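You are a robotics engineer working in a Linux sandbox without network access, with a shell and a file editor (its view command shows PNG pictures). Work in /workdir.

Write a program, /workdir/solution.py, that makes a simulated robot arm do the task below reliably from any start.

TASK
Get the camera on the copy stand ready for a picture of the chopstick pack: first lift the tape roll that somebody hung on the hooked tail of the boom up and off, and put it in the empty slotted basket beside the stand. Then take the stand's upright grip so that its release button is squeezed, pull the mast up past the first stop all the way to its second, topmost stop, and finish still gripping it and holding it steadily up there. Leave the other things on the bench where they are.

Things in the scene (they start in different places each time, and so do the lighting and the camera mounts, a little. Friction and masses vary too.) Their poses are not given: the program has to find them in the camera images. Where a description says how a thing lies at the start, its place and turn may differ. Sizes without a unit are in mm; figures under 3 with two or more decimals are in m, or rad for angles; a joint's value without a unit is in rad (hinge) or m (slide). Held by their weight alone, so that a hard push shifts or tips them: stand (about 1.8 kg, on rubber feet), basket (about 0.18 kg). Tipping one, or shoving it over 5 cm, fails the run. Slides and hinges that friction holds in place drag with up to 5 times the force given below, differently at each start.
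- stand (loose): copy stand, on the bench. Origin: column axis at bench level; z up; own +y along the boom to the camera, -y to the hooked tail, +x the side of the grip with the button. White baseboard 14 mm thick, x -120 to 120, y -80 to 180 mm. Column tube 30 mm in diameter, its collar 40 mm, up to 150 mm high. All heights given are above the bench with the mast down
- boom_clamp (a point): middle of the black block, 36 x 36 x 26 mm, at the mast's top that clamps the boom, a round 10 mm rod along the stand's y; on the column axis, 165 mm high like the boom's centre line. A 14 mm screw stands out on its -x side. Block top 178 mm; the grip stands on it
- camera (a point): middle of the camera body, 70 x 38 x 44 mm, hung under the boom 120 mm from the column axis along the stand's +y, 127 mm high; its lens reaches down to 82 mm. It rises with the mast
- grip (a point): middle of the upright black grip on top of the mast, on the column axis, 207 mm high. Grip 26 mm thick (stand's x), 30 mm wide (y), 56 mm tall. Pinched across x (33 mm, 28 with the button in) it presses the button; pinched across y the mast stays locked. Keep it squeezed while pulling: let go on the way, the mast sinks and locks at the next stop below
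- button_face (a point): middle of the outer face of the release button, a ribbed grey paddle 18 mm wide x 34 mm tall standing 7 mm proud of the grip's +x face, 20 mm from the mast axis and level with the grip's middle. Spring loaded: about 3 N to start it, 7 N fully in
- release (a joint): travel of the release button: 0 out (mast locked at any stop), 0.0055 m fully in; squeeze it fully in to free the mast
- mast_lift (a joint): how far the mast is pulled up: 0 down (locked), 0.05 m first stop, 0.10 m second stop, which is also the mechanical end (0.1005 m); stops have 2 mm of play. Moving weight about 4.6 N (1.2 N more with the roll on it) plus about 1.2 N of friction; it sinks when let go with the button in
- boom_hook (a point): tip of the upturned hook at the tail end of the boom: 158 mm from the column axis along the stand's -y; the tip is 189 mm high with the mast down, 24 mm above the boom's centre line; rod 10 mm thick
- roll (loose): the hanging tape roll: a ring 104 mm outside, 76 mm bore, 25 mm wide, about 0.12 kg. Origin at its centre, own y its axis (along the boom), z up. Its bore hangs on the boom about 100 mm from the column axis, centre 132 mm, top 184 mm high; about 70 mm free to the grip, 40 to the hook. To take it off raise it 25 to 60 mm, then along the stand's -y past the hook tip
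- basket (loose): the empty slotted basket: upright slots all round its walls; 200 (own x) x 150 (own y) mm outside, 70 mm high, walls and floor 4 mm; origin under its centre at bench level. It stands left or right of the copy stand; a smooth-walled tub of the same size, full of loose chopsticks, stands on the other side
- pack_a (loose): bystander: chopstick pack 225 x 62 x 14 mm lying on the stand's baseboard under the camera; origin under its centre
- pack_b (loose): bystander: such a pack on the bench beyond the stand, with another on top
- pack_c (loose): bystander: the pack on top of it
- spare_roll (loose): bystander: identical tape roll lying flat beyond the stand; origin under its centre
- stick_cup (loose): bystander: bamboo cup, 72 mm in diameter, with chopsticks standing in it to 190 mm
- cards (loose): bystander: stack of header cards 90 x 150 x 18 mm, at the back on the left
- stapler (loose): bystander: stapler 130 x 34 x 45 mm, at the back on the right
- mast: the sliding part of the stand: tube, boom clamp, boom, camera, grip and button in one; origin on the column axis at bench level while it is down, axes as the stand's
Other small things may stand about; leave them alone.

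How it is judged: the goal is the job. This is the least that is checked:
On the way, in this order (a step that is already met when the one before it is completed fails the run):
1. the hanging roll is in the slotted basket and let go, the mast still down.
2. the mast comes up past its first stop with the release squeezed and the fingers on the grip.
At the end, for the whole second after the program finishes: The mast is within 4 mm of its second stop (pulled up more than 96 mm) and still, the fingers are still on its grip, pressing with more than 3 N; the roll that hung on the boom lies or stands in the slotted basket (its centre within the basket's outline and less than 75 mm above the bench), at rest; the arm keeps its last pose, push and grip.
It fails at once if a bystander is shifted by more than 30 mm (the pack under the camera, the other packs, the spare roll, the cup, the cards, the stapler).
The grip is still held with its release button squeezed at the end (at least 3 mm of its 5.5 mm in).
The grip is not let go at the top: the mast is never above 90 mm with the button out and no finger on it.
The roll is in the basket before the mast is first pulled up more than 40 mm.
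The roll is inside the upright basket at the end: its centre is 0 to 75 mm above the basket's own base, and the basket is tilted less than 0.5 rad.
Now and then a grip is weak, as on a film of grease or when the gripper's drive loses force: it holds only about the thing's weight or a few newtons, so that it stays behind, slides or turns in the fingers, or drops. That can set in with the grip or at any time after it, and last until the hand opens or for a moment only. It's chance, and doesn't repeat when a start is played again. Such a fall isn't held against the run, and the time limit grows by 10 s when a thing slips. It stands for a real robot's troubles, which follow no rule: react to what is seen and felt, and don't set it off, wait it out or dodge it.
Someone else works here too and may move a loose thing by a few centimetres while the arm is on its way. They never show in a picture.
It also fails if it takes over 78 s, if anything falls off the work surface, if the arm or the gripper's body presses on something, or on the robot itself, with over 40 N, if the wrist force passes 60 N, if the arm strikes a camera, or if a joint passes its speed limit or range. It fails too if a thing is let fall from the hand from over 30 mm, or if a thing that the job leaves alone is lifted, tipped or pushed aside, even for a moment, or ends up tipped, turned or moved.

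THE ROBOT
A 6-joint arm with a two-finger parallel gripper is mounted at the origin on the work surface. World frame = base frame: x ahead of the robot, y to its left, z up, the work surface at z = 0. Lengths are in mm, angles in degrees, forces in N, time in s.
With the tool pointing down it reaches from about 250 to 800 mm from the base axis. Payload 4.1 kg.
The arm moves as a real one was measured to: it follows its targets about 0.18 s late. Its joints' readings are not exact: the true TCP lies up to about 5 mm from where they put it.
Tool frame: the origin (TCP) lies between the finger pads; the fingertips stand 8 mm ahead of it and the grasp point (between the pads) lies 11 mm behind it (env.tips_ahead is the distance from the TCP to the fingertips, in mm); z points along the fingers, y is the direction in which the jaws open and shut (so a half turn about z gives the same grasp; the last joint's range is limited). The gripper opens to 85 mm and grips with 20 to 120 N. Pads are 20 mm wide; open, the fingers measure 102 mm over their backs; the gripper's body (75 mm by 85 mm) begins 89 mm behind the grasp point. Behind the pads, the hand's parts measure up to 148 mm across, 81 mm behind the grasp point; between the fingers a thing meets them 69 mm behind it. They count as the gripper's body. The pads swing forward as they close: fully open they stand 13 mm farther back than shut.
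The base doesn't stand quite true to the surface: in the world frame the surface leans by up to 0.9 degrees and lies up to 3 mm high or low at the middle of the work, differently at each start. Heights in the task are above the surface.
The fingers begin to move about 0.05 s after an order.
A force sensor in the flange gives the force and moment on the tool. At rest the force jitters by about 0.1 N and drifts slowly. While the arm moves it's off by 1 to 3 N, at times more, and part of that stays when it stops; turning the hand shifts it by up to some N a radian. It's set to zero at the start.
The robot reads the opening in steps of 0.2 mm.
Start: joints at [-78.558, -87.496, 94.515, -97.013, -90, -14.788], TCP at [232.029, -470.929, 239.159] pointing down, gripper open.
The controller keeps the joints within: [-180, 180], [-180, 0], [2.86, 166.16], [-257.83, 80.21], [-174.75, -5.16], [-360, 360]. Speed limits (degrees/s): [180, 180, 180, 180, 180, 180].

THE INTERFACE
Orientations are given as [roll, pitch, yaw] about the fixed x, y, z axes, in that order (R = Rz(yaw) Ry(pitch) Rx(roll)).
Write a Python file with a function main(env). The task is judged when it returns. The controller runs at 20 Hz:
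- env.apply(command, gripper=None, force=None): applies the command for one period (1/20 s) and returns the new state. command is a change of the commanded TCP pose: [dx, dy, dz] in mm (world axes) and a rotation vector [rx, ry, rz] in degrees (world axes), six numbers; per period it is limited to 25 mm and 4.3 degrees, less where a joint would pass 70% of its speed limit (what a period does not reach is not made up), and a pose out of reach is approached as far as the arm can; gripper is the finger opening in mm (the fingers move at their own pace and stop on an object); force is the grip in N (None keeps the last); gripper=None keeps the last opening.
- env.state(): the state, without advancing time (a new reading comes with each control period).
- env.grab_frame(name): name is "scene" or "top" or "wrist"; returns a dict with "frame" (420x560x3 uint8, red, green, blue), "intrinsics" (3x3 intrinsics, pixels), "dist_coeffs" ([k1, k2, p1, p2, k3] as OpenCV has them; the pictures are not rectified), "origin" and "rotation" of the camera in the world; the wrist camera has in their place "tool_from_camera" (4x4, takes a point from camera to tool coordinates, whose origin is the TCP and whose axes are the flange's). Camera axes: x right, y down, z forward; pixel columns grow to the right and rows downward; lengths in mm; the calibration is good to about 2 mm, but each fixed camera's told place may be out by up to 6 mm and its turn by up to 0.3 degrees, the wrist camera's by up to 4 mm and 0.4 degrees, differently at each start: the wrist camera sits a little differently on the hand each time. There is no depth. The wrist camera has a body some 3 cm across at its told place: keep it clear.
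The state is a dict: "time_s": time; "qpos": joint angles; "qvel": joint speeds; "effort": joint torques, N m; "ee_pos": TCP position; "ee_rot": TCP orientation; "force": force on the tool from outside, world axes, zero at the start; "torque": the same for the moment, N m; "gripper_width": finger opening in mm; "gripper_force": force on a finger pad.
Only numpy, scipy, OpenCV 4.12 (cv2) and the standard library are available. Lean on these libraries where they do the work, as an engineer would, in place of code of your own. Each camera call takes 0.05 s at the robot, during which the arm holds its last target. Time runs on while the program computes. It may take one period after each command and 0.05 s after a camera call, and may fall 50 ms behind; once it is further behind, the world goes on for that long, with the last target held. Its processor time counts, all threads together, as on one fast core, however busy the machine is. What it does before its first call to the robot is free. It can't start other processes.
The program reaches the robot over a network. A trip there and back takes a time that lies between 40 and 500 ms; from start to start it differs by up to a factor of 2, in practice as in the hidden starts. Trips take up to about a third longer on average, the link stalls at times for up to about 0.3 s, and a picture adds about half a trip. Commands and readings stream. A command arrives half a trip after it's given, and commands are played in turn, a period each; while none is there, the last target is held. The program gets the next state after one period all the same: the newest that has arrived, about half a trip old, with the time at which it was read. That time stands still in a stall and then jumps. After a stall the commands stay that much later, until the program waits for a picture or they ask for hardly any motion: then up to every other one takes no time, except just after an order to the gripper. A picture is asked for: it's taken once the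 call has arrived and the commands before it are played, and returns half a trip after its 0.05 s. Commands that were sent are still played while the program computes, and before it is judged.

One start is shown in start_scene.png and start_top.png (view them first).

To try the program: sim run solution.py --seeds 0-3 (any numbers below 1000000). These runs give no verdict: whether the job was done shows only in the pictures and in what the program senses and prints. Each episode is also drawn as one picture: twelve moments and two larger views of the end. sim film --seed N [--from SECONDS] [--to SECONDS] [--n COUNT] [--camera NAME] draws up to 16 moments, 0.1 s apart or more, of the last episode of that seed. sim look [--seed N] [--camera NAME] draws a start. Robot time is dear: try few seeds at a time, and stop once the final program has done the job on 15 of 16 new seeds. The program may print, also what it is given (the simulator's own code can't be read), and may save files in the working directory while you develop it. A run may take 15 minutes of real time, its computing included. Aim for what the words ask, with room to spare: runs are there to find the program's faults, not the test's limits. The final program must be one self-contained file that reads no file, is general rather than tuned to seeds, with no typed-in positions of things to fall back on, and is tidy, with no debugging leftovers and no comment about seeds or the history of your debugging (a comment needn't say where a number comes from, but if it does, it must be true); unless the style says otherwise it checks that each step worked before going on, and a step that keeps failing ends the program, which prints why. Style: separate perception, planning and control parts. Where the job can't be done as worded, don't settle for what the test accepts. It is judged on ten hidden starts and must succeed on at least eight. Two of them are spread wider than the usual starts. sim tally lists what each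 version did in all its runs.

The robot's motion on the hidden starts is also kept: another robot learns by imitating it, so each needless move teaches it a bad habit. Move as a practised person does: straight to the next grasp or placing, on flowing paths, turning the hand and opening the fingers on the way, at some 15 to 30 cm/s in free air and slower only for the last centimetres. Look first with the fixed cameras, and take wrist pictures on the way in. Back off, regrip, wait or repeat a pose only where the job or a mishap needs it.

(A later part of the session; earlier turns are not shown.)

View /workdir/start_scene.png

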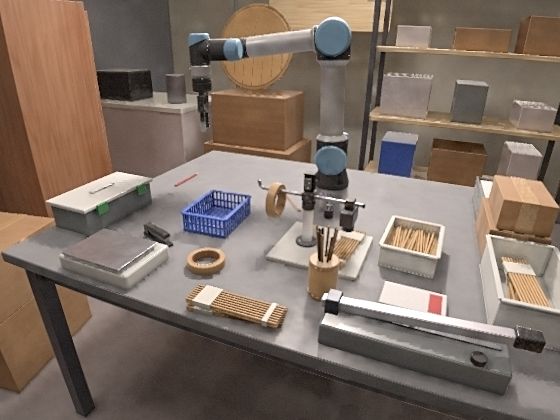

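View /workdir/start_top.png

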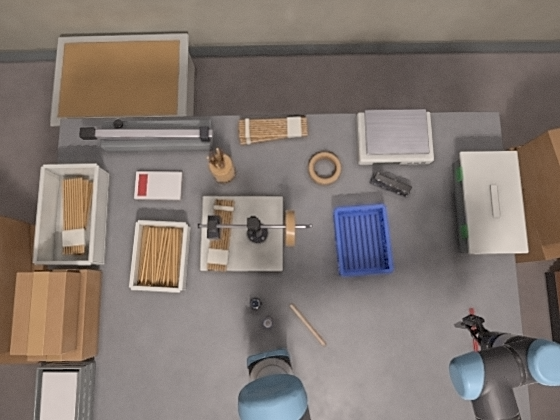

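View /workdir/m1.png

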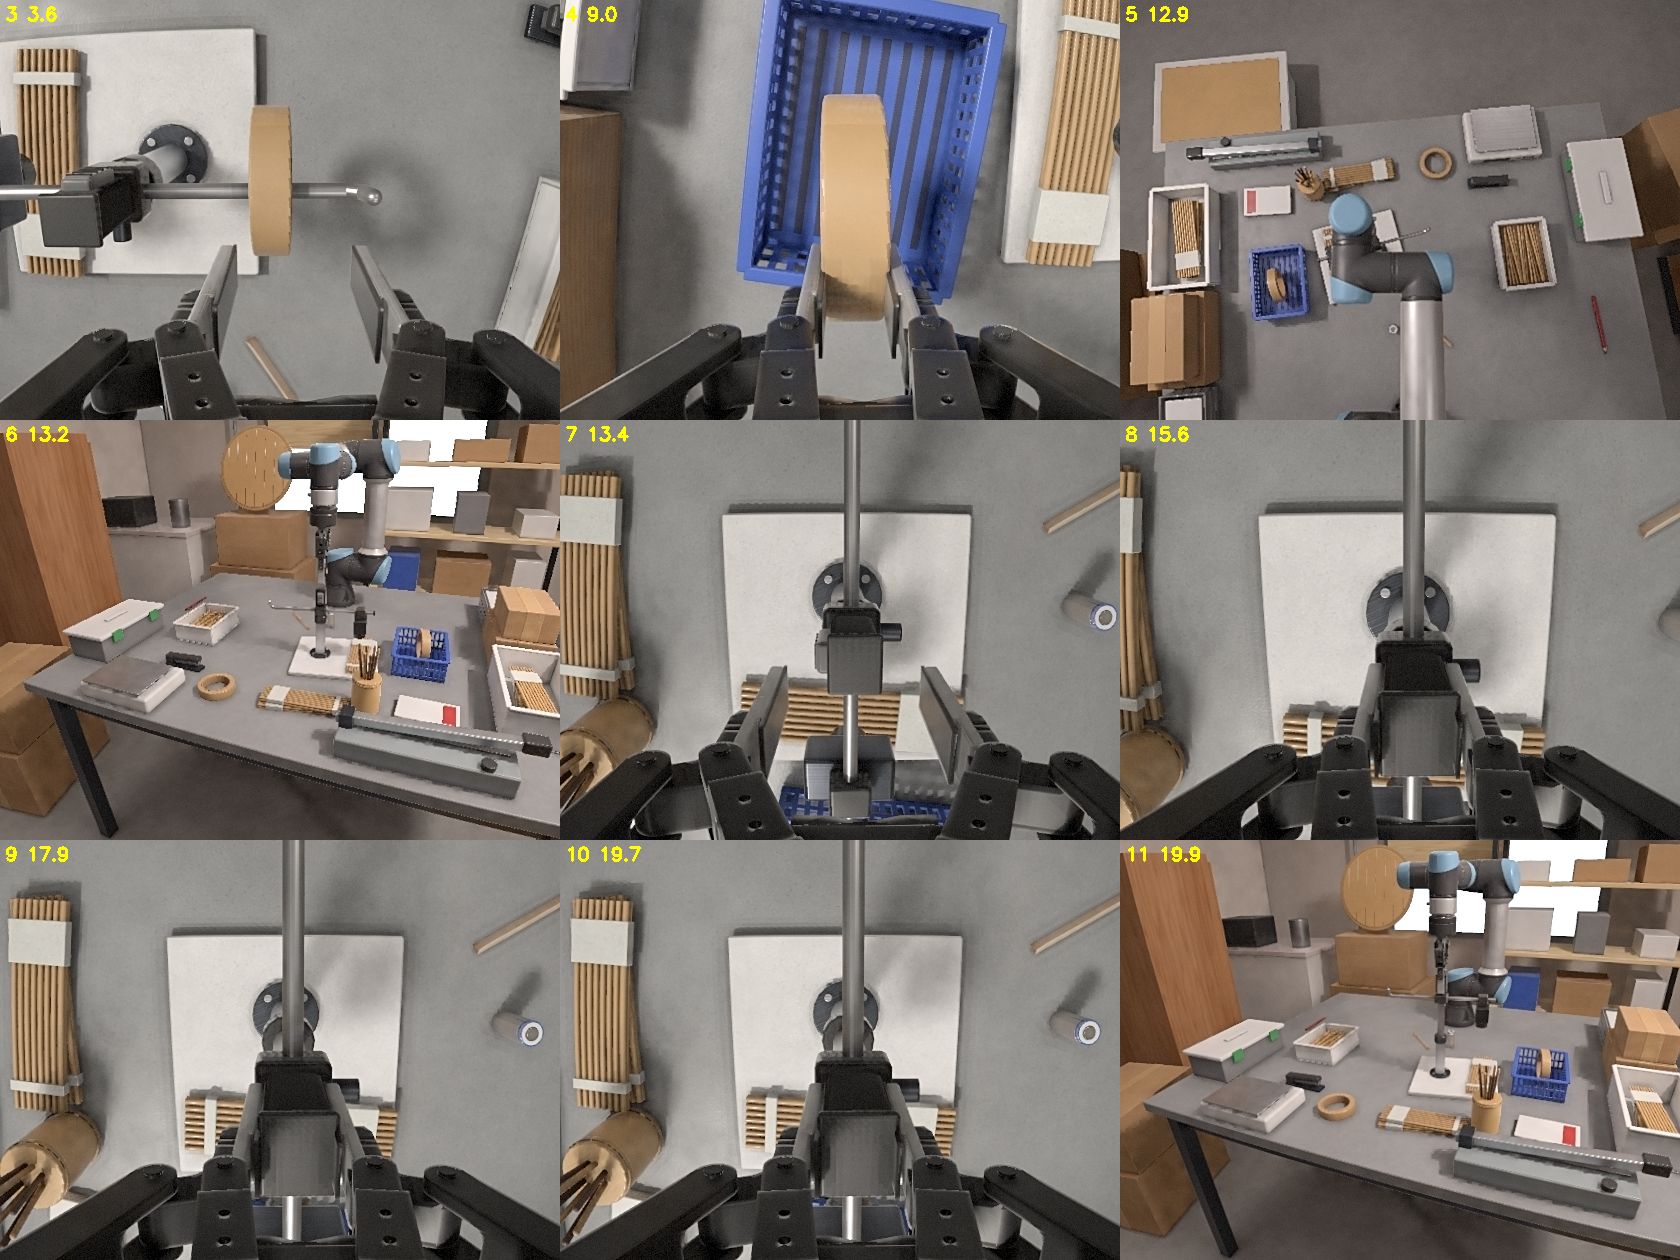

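```bash
cd /workdir; python3 dev/log.py 2 2.8 13 2; cat src/[a-c]_*.py > dev/P.py; echo "DBG=[]" >> dev/P.py; cat > dev/t6.py <<'E'
import sys; sys.path.insert(0,'dev')
from P import *
from viz import *
import pickle
np.set_printoptions(precision=2,suppress=True,linewidth=160,legacy='1.25')
S=pickle.load(open('data/r2.pkl','rb'))['shots']; e=wrist_mount_error(S[2][1],85.5)
for i in (0,5): b=find_basket(fixed_view(S[i][1])); print(b.pose)
w=wrist_view(*S[4][1:],e)
def m(p): return [Frame(p[:4]).world(np.vstack([box((-100-p[4],100+p[4]),(-75-p[4],75+p[4]),(70,)),box((-90,90),(-65,65),(0,))]))]
p,sh=fit_outlines(w,[150*np.clip(w.blue,0,.5)],m,np.r_[b.pose[:4],3],(20,20,.1,10,5),(20,10,4,2)); print(p,sh)
im=[draw(S[4][1],w,m(p),1.6)]
v=fixed_view(S[6][1]); im.append(draw(S[6][1],v,[b.world(BASKET)],6)[1100:1772,1900:2796])
grid(im,2,'m1.png')
# height of the small upright thing near the robot
a=wrist_view(*S[7][1:],e); c=wrist_view(*S[9][1:],e); t=fixed_view(S[0][1])
u=lambda sh,p: cv2.undistortPoints(np.float32([[p]]),sh['intrinsics'],np.array(sh['dist_coeffs']),P=sh['intrinsics'])[0]
for z in (40,60,80,100,120): print(z,a.on_plane(u(S[7][1],(543,197)),z),c.on_plane(u(S[9][1],(531,193)),z),t.on_plane(u(S[0][1],(273,329)),z))
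E
python3 dev/t6.py
```

View /workdir/m1.png

View /workdir/pics/film_9_2.png

```text
[('top', 0.16), ('scene', 0.57), ('wrist', 0.79), ('wrist', 3.63), ('wrist', 8.98), ('top', 12.94), ('scene', 13.17), ('wrist', 13.44), ('wrist', 15.57), ('wrist', 17.86), ('wrist', 19.7), ('scene', 19.94)]
2.84 [504.8 -51.1 259.7   8.4] [-31.8 -50.7  -2.3] F [-0.4  2.4 -1.8] T [ 0.4 -0.5 -0.1] 50.0 50.0 0
2.93 [509.5 -44.  260.    9.7] [-23.7 -38.1  -1.7] F [-0.6  4.4 -0.6] T [ 1.  -0.9 -0.1] 50.0 50.0 0
3.04 [509.5 -44.  260.    9.7] [-12.7 -20.5  -0.9] F [0.5 2.2 0.7] T [ 0.8 -0.7 -0.2] 50.0 50.0 0
3.13 [509.5 -44.  260.    9.7] [ -6.5 -10.6  -0.5] F [-0.   3.   0.6] T [ 0.6 -0.7 -0.1] 50.0 50.0 0
3.24 [509.5 -44.  260.    9.7] [-2.3 -3.7 -0.1] F [-0.2  2.1 -0.1] T [ 0.6 -0.6 -0.1] 50.0 50.0 0
3.34 [509.5 -44.  260.    9.7] [-0.8 -1.3 -0.1] F [0.2 2.2 0.6] T [ 0.1 -0.3 -0. ] 50.0 50.0 0
3.75 [509.3 -43.8 258.7   9.7] [ 0.1 -0.2  1.3] F [-0.5  2.2  0.5] T [-0.1 -0.2 -0.1] 50.0 50.0 0
3.85 [508.3 -42.3 250.1   9.7] [ 1.1 -1.7  9.9] F [-0.4  2.3  0.4] T [-0.1 -0.1 -0. ] 50.0 50.0 0
3.95 [506.3 -39.4 232.6   9.8] [ 3.2 -4.6 26.9] F [-0.1  2.4  1.1] T [-0.2 -0.3 -0. ] 50.0 50.0 0
4.05 [503.4 -35.1 206.5   9.9] [ 5.7 -8.2 49.1] F [1.1 1.7 0.6] T [-0.4 -0.3 -0. ] 50.0 50.0 0
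4.15 [502.1 -33.3 182.6   9.9] [ 6.  -8.4 63.3] F [-1.5  2.7  1.7] T [-0.3 -0.4 -0.1] 50.0 50.0 0
4.25 [502.  -33.2 166.3   9.9] [ 4.4 -5.7 61.9] F [0.3 3.1 1.3] T [-0.2 -0.2  0. ] 50.0 50.0 0
4.35 [502.  -33.2 157.3   9.9] [ 2.4 -2.7 48.2] F [-1.3  3.2 -0.6] T [-0.1 -0.  -0. ] 50.0 50.0 0
4.45 [502.  -33.2 156.2   9.9] [ 1.1 -1.1 28.7] F [-0.4  4.2 -0.3] T [-0.1 -0.  -0. ] 50.0 50.0 0
4.55 [502.  -33.2 156.2   9.9] [ 0.4 -0.4 13.4] F [-0.5  3.3 -0.6] T [-0.4 -0.2 -0.1] 50.0 50.0 0
4.65 [502.  -33.2 156.2   9.9] [ 0.1 -0.1  5. ] F [-0.2  2.2  0.2] T [-0.1 -0.1 -0. ] 50.0 50.0 0
4.74 [502.  -33.2 156.2   9.9] [ 0.  -0.   1.9] F [-0.   2.7  0.4] T [-0.2 -0.2  0. ] 0 50.0 0
4.85 [502.  -33.2 156.2   9.9] [-0.  -0.   0.6] F [0.1 3.  0. ] T [-0.1 -0.2 -0. ] 0 50.0 0
4.96 [502.  -33.2 156.2   9.9] [-0.  -0.   0.2] F [-0.3  2.8 -0. ] T [-0.2 -0.2 -0. ] 0 39.0 0
5.04 [502.  -33.2 156.2   9.9] [-0.  -0.   0.1] F [-0.6  2.7  0.9] T [ 1.1  0.8 -0. ] 0 26.6 1
5.15 [502.  -33.2 156.2   9.9] [ 0.1 -0.1  0.2] F [-1.   2.6  3.4] T [-0.7  1.8 -0.2] 0 22.5 50
5.25 [502.  -33.2 160.6   9.9] [ 0.2 -0.1 -4.2] F [-1.   2.7  3.5] T [-0.7  1.7 -0.1] 0 22.5 50
5.35 [501.8 -33.2 173.7   9.9] [  0.4  -0.1 -17.3] F [-0.7  2.7  3. ] T [-0.7  1.1 -0.1] 0 22.5 50
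5.45 [501.9 -35.3 188.7   9.9] [ -0.    2.1 -31. ] F [-0.4  2.7 -2. ] T [-0.1  0.  -0. ] 0 22.5 50
5.56 [503.2 -43.6 197.1   9.9] [ -1.5  10.4 -32.3] F [-1.7  3.8 -1.7] T [-0.2 -0.  -0.1] 0 22.5 50
5.65 [505.8 -58.6 199.2   9.9] [ -3.9  24.8 -24.1] F [-0.8  3.9 -2.2] T [ 0.6  0.1 -0.1] 0 22.5 50
5.75 [509.6 -80.5 199.3   9.9] [ -7.1  43.2 -12.9] F [-0.2  3.2 -1.1] T [ 1.   0.3 -0.1] 0 22.5 50
5.85 [ 513.9 -105.3  199.3    9.9] [-9.9 59.3 -5.3] F [-1.2  3.2 -0.6] T [1.  0.2 0. ] 0 22.5 50
5.95 [ 515.5 -121.7  199.7    9.9] [-9.1 61.1 -2.4] F [-1.2  4.1 -1.8] T [1.4 0.2 0. ] 0 22.5 50
6.05 [ 510.2 -130.8  202.2    9.9] [-0.1 49.9 -3.5] F [-2.3  3.8  0.6] T [-0.4  0.   0. ] 0 22.5 50
6.15 [ 496.3 -135.1  207.3    9.9] [17.1 33.6 -8.1] F [-0.3  4.  -1.5] T [-1.4 -0.6  0.1] 0 22.5 50
6.25 [ 474.6 -135.9  214.9    9.9] [ 38.5  18.7 -14.8] F [ 0.3  1.4 -1.3] T [-1.4 -1.3 -0.1] 0 22.5 50
6.35 [ 455.5 -128.8  221.1    9.9] [ 51.4   1.5 -18.4] F [ 0.6  4.4 -1.7] T [-1.1 -1.6 -0.1] 0 22.5 50
6.45 [ 439.7 -113.4  225.7    9.9] [ 53.6 -19.5 -17.7] F [ 1.2  2.2 -0.6] T [-1.3 -0.8 -0.1] 0 22.5 50
6.55 [427.4 -88.7 228.5   9.9] [ 48.1 -44.2 -14. ] F [ 1.2  1.7 -1.8] T [-1.7  0.3 -0. ] 0 22.5 50
6.65 [420.2 -60.9 229.3   9.9] [ 37.7 -64.8  -8.9] F [-0.9  0.5 -2.9] T [-2.   0.6  0.1] 0 22.5 50
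6.75 [415.2 -32.5 229.3   9.9] [ 27.4 -77.6  -4.4] F [ 1.   2.3 -1. ] T [-1.7  1.   0. ] 0 22.5 50
6.85 [410.3  -4.2 229.3   9.9] [ 20.8 -83.4  -1.6] F [ 0.2  2.1 -0.1] T [-0.9  1.   0.1] 0 22.5 50
6.94 [405.3  24.2 229.3   9.9] [ 18.4 -87.9  -0.5] F [0.3 2.8 0.1] T [-0.5  0.3 -0.1] 0 22.5 50
7.06 [400.4  52.5 229.3   9.9] [ 16.3 -84.2  -0.1] F [-0.2  2.6 -1.3] T [-0.2  0.2 -0. ] 0 22.5 50
7.15 [395.5  80.9 229.3   9.9] [ 16.4 -86.8  -0. ] F [1.6 2.2 0.1] T [-0.1  0.1 -0. ] 0 22.5 50
7.26 [390.6 109.2 229.3   9.9] [ 15.9 -84.6  -0. ] F [-0.4  1.6 -0.2] T [-0.1 -0.1 -0.1] 0 22.5 50
7.35 [385.7 137.6 229.3   9.9] [ 16.2 -87.1   0. ] F [-2.1  3.1 -1.4] T [-0.2  0.2  0. ] 0 22.5 50
7.46 [382.  166.1 228.6   9.9] [ 14.6 -85.    0.7] F [ 0.1  1.6 -1.2] T [0.  0.1 0. ] 0 22.5 50
7.56 [379.9 194.8 227.1   9.9] [ 11.8 -85.3   2.2] F [ 0.8  2.3 -0.4] T [-0.1  0.1 -0.1] 0 22.5 50
7.66 [379.4 223.4 224.6   9.9] [  7.8 -85.7   4.4] F [ 1.1  1.8 -0.7] T [0.1 0.3 0.1] 0 22.5 50
7.75 [380.8 252.  221.2   9.9] [  3.3 -88.2   7.2] F [-0.6  2.2 -2.6] T [-0.   0.3 -0. ] 0 22.5 50
7.85 [384.1 280.2 216.8   9.9] [ -2.1 -88.   10.2] F [-2.6  0.6 -1.5] T [-0.   0.4 -0.1] 0 22.5 50
7.95 [389.1 308.  211.5   9.9] [ -7.5 -87.4  13.1] F [-2.2  1.7 -1.2] T [ 0.1  0.4 -0.1] 0 22.5 50
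8.05 [394.3 335.5 206.1   9.9] [-11.5 -86.6  15.3] F [-0.9  3.3  0.3] T [-0.2  0.4 -0.2] 0 22.5 50
8.15 [398.3 356.9 201.9   9.9] [-12.5 -79.8  15.3] F [-0.4  0.9 -0.1] T [ 0.1  0.3 -0. ] 0 22.5 50
8.25 [400.8 369.6 199.4   9.9] [-10.6 -64.8  12.9] F [-0.3  3.3 -1.1] T [ 0.4  0.1 -0.1] 0 22.5 50
8.36 [401.6 374.  198.5   9.9] [ -6.7 -41.3   8.4] F [-1.4  3.2 -1.2] T [ 1.2 -0.1 -0.1] 0 22.5 50
8.46 [401.6 374.  198.5   9.9] [ -3.4 -21.4   4.3] F [ 1.5  2.8 -1.6] T [ 1.7 -0.2 -0. ] 0 22.5 50
8.55 [401.6 374.  198.5   9.9] [-1.6 -9.8  1.8] F [ 0.2  3.7 -1.9] T [ 1.6 -0.3  0. ] 0 22.5 50
8.65 [401.6 374.  198.5   9.9] [-0.7 -3.6  0.5] F [-0.1  2.4 -1.1] T [ 0.8 -0.  -0.2] 0 22.5 50
8.75 [401.6 374.  198.5   9.9] [-0.3 -1.3  0.1] F [-0.3  2.5 -1.7] T [ 0.5 -0.1 -0. ] 0 22.5 50
9.09 [402.3 373.8 194.5   9.9] [-0.8  0.1  3.9] F [-0.3  2.  -1.1] T [0.1 0.1 0.1] 0 22.5 50
9.19 [404.5 373.4 182.5   9.9] [-2.9  0.5 15.9] F [-0.1  2.3 -1.1] T [ 0.   0.1 -0.1] 0 22.5 50
9.29 [407.5 372.8 162.3   9.9] [-5.5  1.1 34.5] F [-0.2  2.3 -0.4] T [-0.1  0.2 -0.1] 0 22.5 50
9.39 [408.7 372.6 140.9   9.9] [-5.5  1.2 49.5] F [-0.6  2.4  0.7] T [-0.   0.2 -0.1] 0 22.5 50
9.49 [408.8 372.6 125.4   9.9] [-3.2  0.9 51.7] F [-0.2  2.3 -0.3] T [-0.   0.  -0.2] 0 22.5 50
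9.58 [408.8 372.6 110.2   9.9] [-1.4  0.5 50.6] F [ 0.6  2.2 -1.6] T [-0.1 -0.1  0. ] 0 22.5 50
9.62 [408.8 372.6  95.5   9.9] [-1.   0.4 59.2] F [-0.8  2.3 -1.5] T [-0.2 -0.2 -0. ] 0 22.5 50
9.79 [408.8 372.6  87.7   9.9] [-0.   0.1 38.2] F [-0.7  2.  -1.9] T [ 0.1 -0.2 -0. ] 0 22.5 50
9.89 [408.8 372.6  86.3   9.9] [-0.   0.  28.7] F [-0.4  2.5 -1.2] T [ 0.  -0.1 -0.2] 0 22.5 50
10.00 [408.8 372.6  86.3   9.9] [ 0.1  0.1 17.1] F [-1.3  3.2  0.3] T [-0.1 -0.1  0. ] 0 22.5 50
10.09 [408.8 372.6  86.3   9.9] [-0.1 -0.   8.3] F [ 0.3  2.3 -1.1] T [ 0.1  0.  -0. ] 0 22.5 50
10.19 [408.8 372.6  86.3   9.9] [-0.1 -0.1  3. ] F [-0.8  2.3 -1.3] T [ 0.   0.  -0.2] 0 22.5 50
10.29 [408.8 372.6  86.3   9.9] [-0.1 -0.1  0.9] F [-0.4  2.5 -1.4] T [-0.1  0.1 -0. ] 58.0 22.5 50
10.40 [408.8 372.6  86.3   9.9] [-0.1 -0.   0.2] F [-0.7  2.8 -0.9] T [-0.  -0.1 -0.1] 58.0 22.5 50
10.49 [408.8 372.6  86.3   9.9] [-0.1 -0.   0. ] F [-0.8  2.4  0.1] T [-0.2 -0.1  0.1] 58.0 28.6 0
10.60 [408.8 372.6  86.3   9.9] [-0. -0.  0.] F [-0.8  2.7  0.4] T [-0.  -0.2 -0. ] 58.0 44.7 0
10.69 [408.8 372.6  86.3   9.9] [-0. -0.  0.] F [-0.3  2.7  0.6] T [-0.1 -0.2 -0.1] 58.0 57.3 0
10.79 [408.8 372.6  86.3   9.9] [-0. -0.  0.] F [-0.6  2.7  0.3] T [-0.  -0.2 -0. ] 58.0 57.9 0
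10.89 [408.8 372.6  90.7   9.9] [-0.  -0.  -4.4] F [-0.3  2.6  0.4] T [-0.1 -0.1 -0.1] 58.0 57.9 0
10.99 [408.8 372.6 103.7   9.9] [  0.   -0.  -17.4] F [-0.1  2.6  0.2] T [ 0.  -0.2 -0.1] 58.0 57.9 0
11.10 [408.8 372.4 120.9   9.9] [ -0.1   0.1 -33.6] F [-0.9  2.9 -0.4] T [-0.  -0.1 -0.1] 58.0 57.9 0
11.20 [410.4 367.4 132.9   8.4] [ -1.8   5.1 -40.2] F [-0.4  3.2 -0.5] T [ 0.  -0.1 -0.1] 58.0 57.9 0
11.30 [414.5 354.7 144.6   4.6] [ -5.8  17.8 -40.4] F [-1.1  3.1 -0.3] T [ 0.3 -0.2  0. ] 58.0 57.9 0
11.39 [420.5 336.2 161.5  -0.9] [-11.2  35.4 -44.8] F [-1.4  2.4 -0.5] T [ 0.9  0.  -0. ] 58.0 57.9 0
11.50 [427.  316.2 179.8  -6.8] [-15.7  49.4 -49.5] F [-1.3  4.  -1.2] T [ 1.2  0.1 -0. ] 58.0 57.9 0
11.58 [433.4 296.1 198.  -12.7] [-19.2  60.2 -56.7] F [ 0.2  3.2 -2.5] T [1.  0.2 0.1] 58.0 57.9 0
11.69 [440.  276.  216.1 -18.7] [-19.9  63.2 -57.8] F [-0.8  3.3 -1.6] T [ 0.5 -0.  -0.1] 58.0 57.9 0
11.79 [446.9 254.5 232.3 -25.1] [-20.6  66.1 -56.5] F [-0.7  2.6  1.1] T [ 0.1 -0.1 -0.1] 58.0 57.9 0
11.89 [454.3 231.5 245.9 -31.8] [-21.5  69.5 -52.2] F [-0.2  1.4  0.2] T [ 0.1 -0.2 -0.1] 58.0 57.9 0
12.00 [462.2 207.3 256.3 -39. ] [-22.2  71.8 -43.6] F [-0.1  1.2  1.2] T [ 0.3 -0.2 -0. ] 58.0 57.9 0
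12.09 [470.3 182.  263.3 -46.5] [-24.   77.4 -35.8] F [-1.1  3.2  0.1] T [ 0.2 -0.1 -0.2] 58.0 57.9 0
12.19 [478.7 156.1 266.7 -54.2] [-25.   80.7 -25.3] F [1.7 0.3 0.8] T [ 0.3 -0.  -0.1] 58.0 57.9 0
12.29 [487.1 130.  267.1 -61.9] [-25.8  82.9 -14.7] F [0.6 0.3 0.3] T [ 0.2  0.  -0.1] 58.0 57.9 0
12.39 [495.5 104.2 267.1 -69.5] [-26.1  83.9  -6.9] F [0.4 1.7 0.6] T [ 0.3 -0.1 -0.2] 58.0 57.9 0
12.49 [501.9  84.4 267.1 -75.4] [-24.3  78.2  -2.6] F [ 0.9 -1.6 -0.1] T [ 0.2 -0.1 -0. ] 58.0 57.9 0
12.59 [505.7  72.5 267.1 -78.9] [-19.8  64.2  -0.9] F [-0.3 -1.2 -1.2] T [ 0.  -0.3  0. ] 58.0 57.9 0
12.69 [507.   68.4 267.1 -80.1] [-13.3  43.7  -0.3] F [ 0.1 -1.5  1.2] T [-0.7 -0.4  0.1] 58.0 57.9 0
[423.26 377.78   0.     2.08   0.     0.  ]
[440.16 368.89   0.     1.79   0.     0.  ]
[440.14 369.73   0.     1.44   6.77] [0.8983050847457628]
40 [[256.35  40.62  40.  ]] [[255.7   39.81  40.  ]] [[271.91  39.33  40.  ]]
60 [[269.5   38.57  60.  ]] [[268.14  37.82  60.  ]] [[273.03  38.91  60.  ]]
80 [[282.64  36.53  80.  ]] [[280.57  35.83  80.  ]] [[274.14  38.49  80.  ]]
100 [[295.79  34.48 100.  ]] [[293.01  33.84 100.  ]] [[275.25  38.07 100.  ]]
120 [[308.94  32.43 120.  ]] [[305.44  31.85 120.  ]] [[276.36  37.66 120.  ]]
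```

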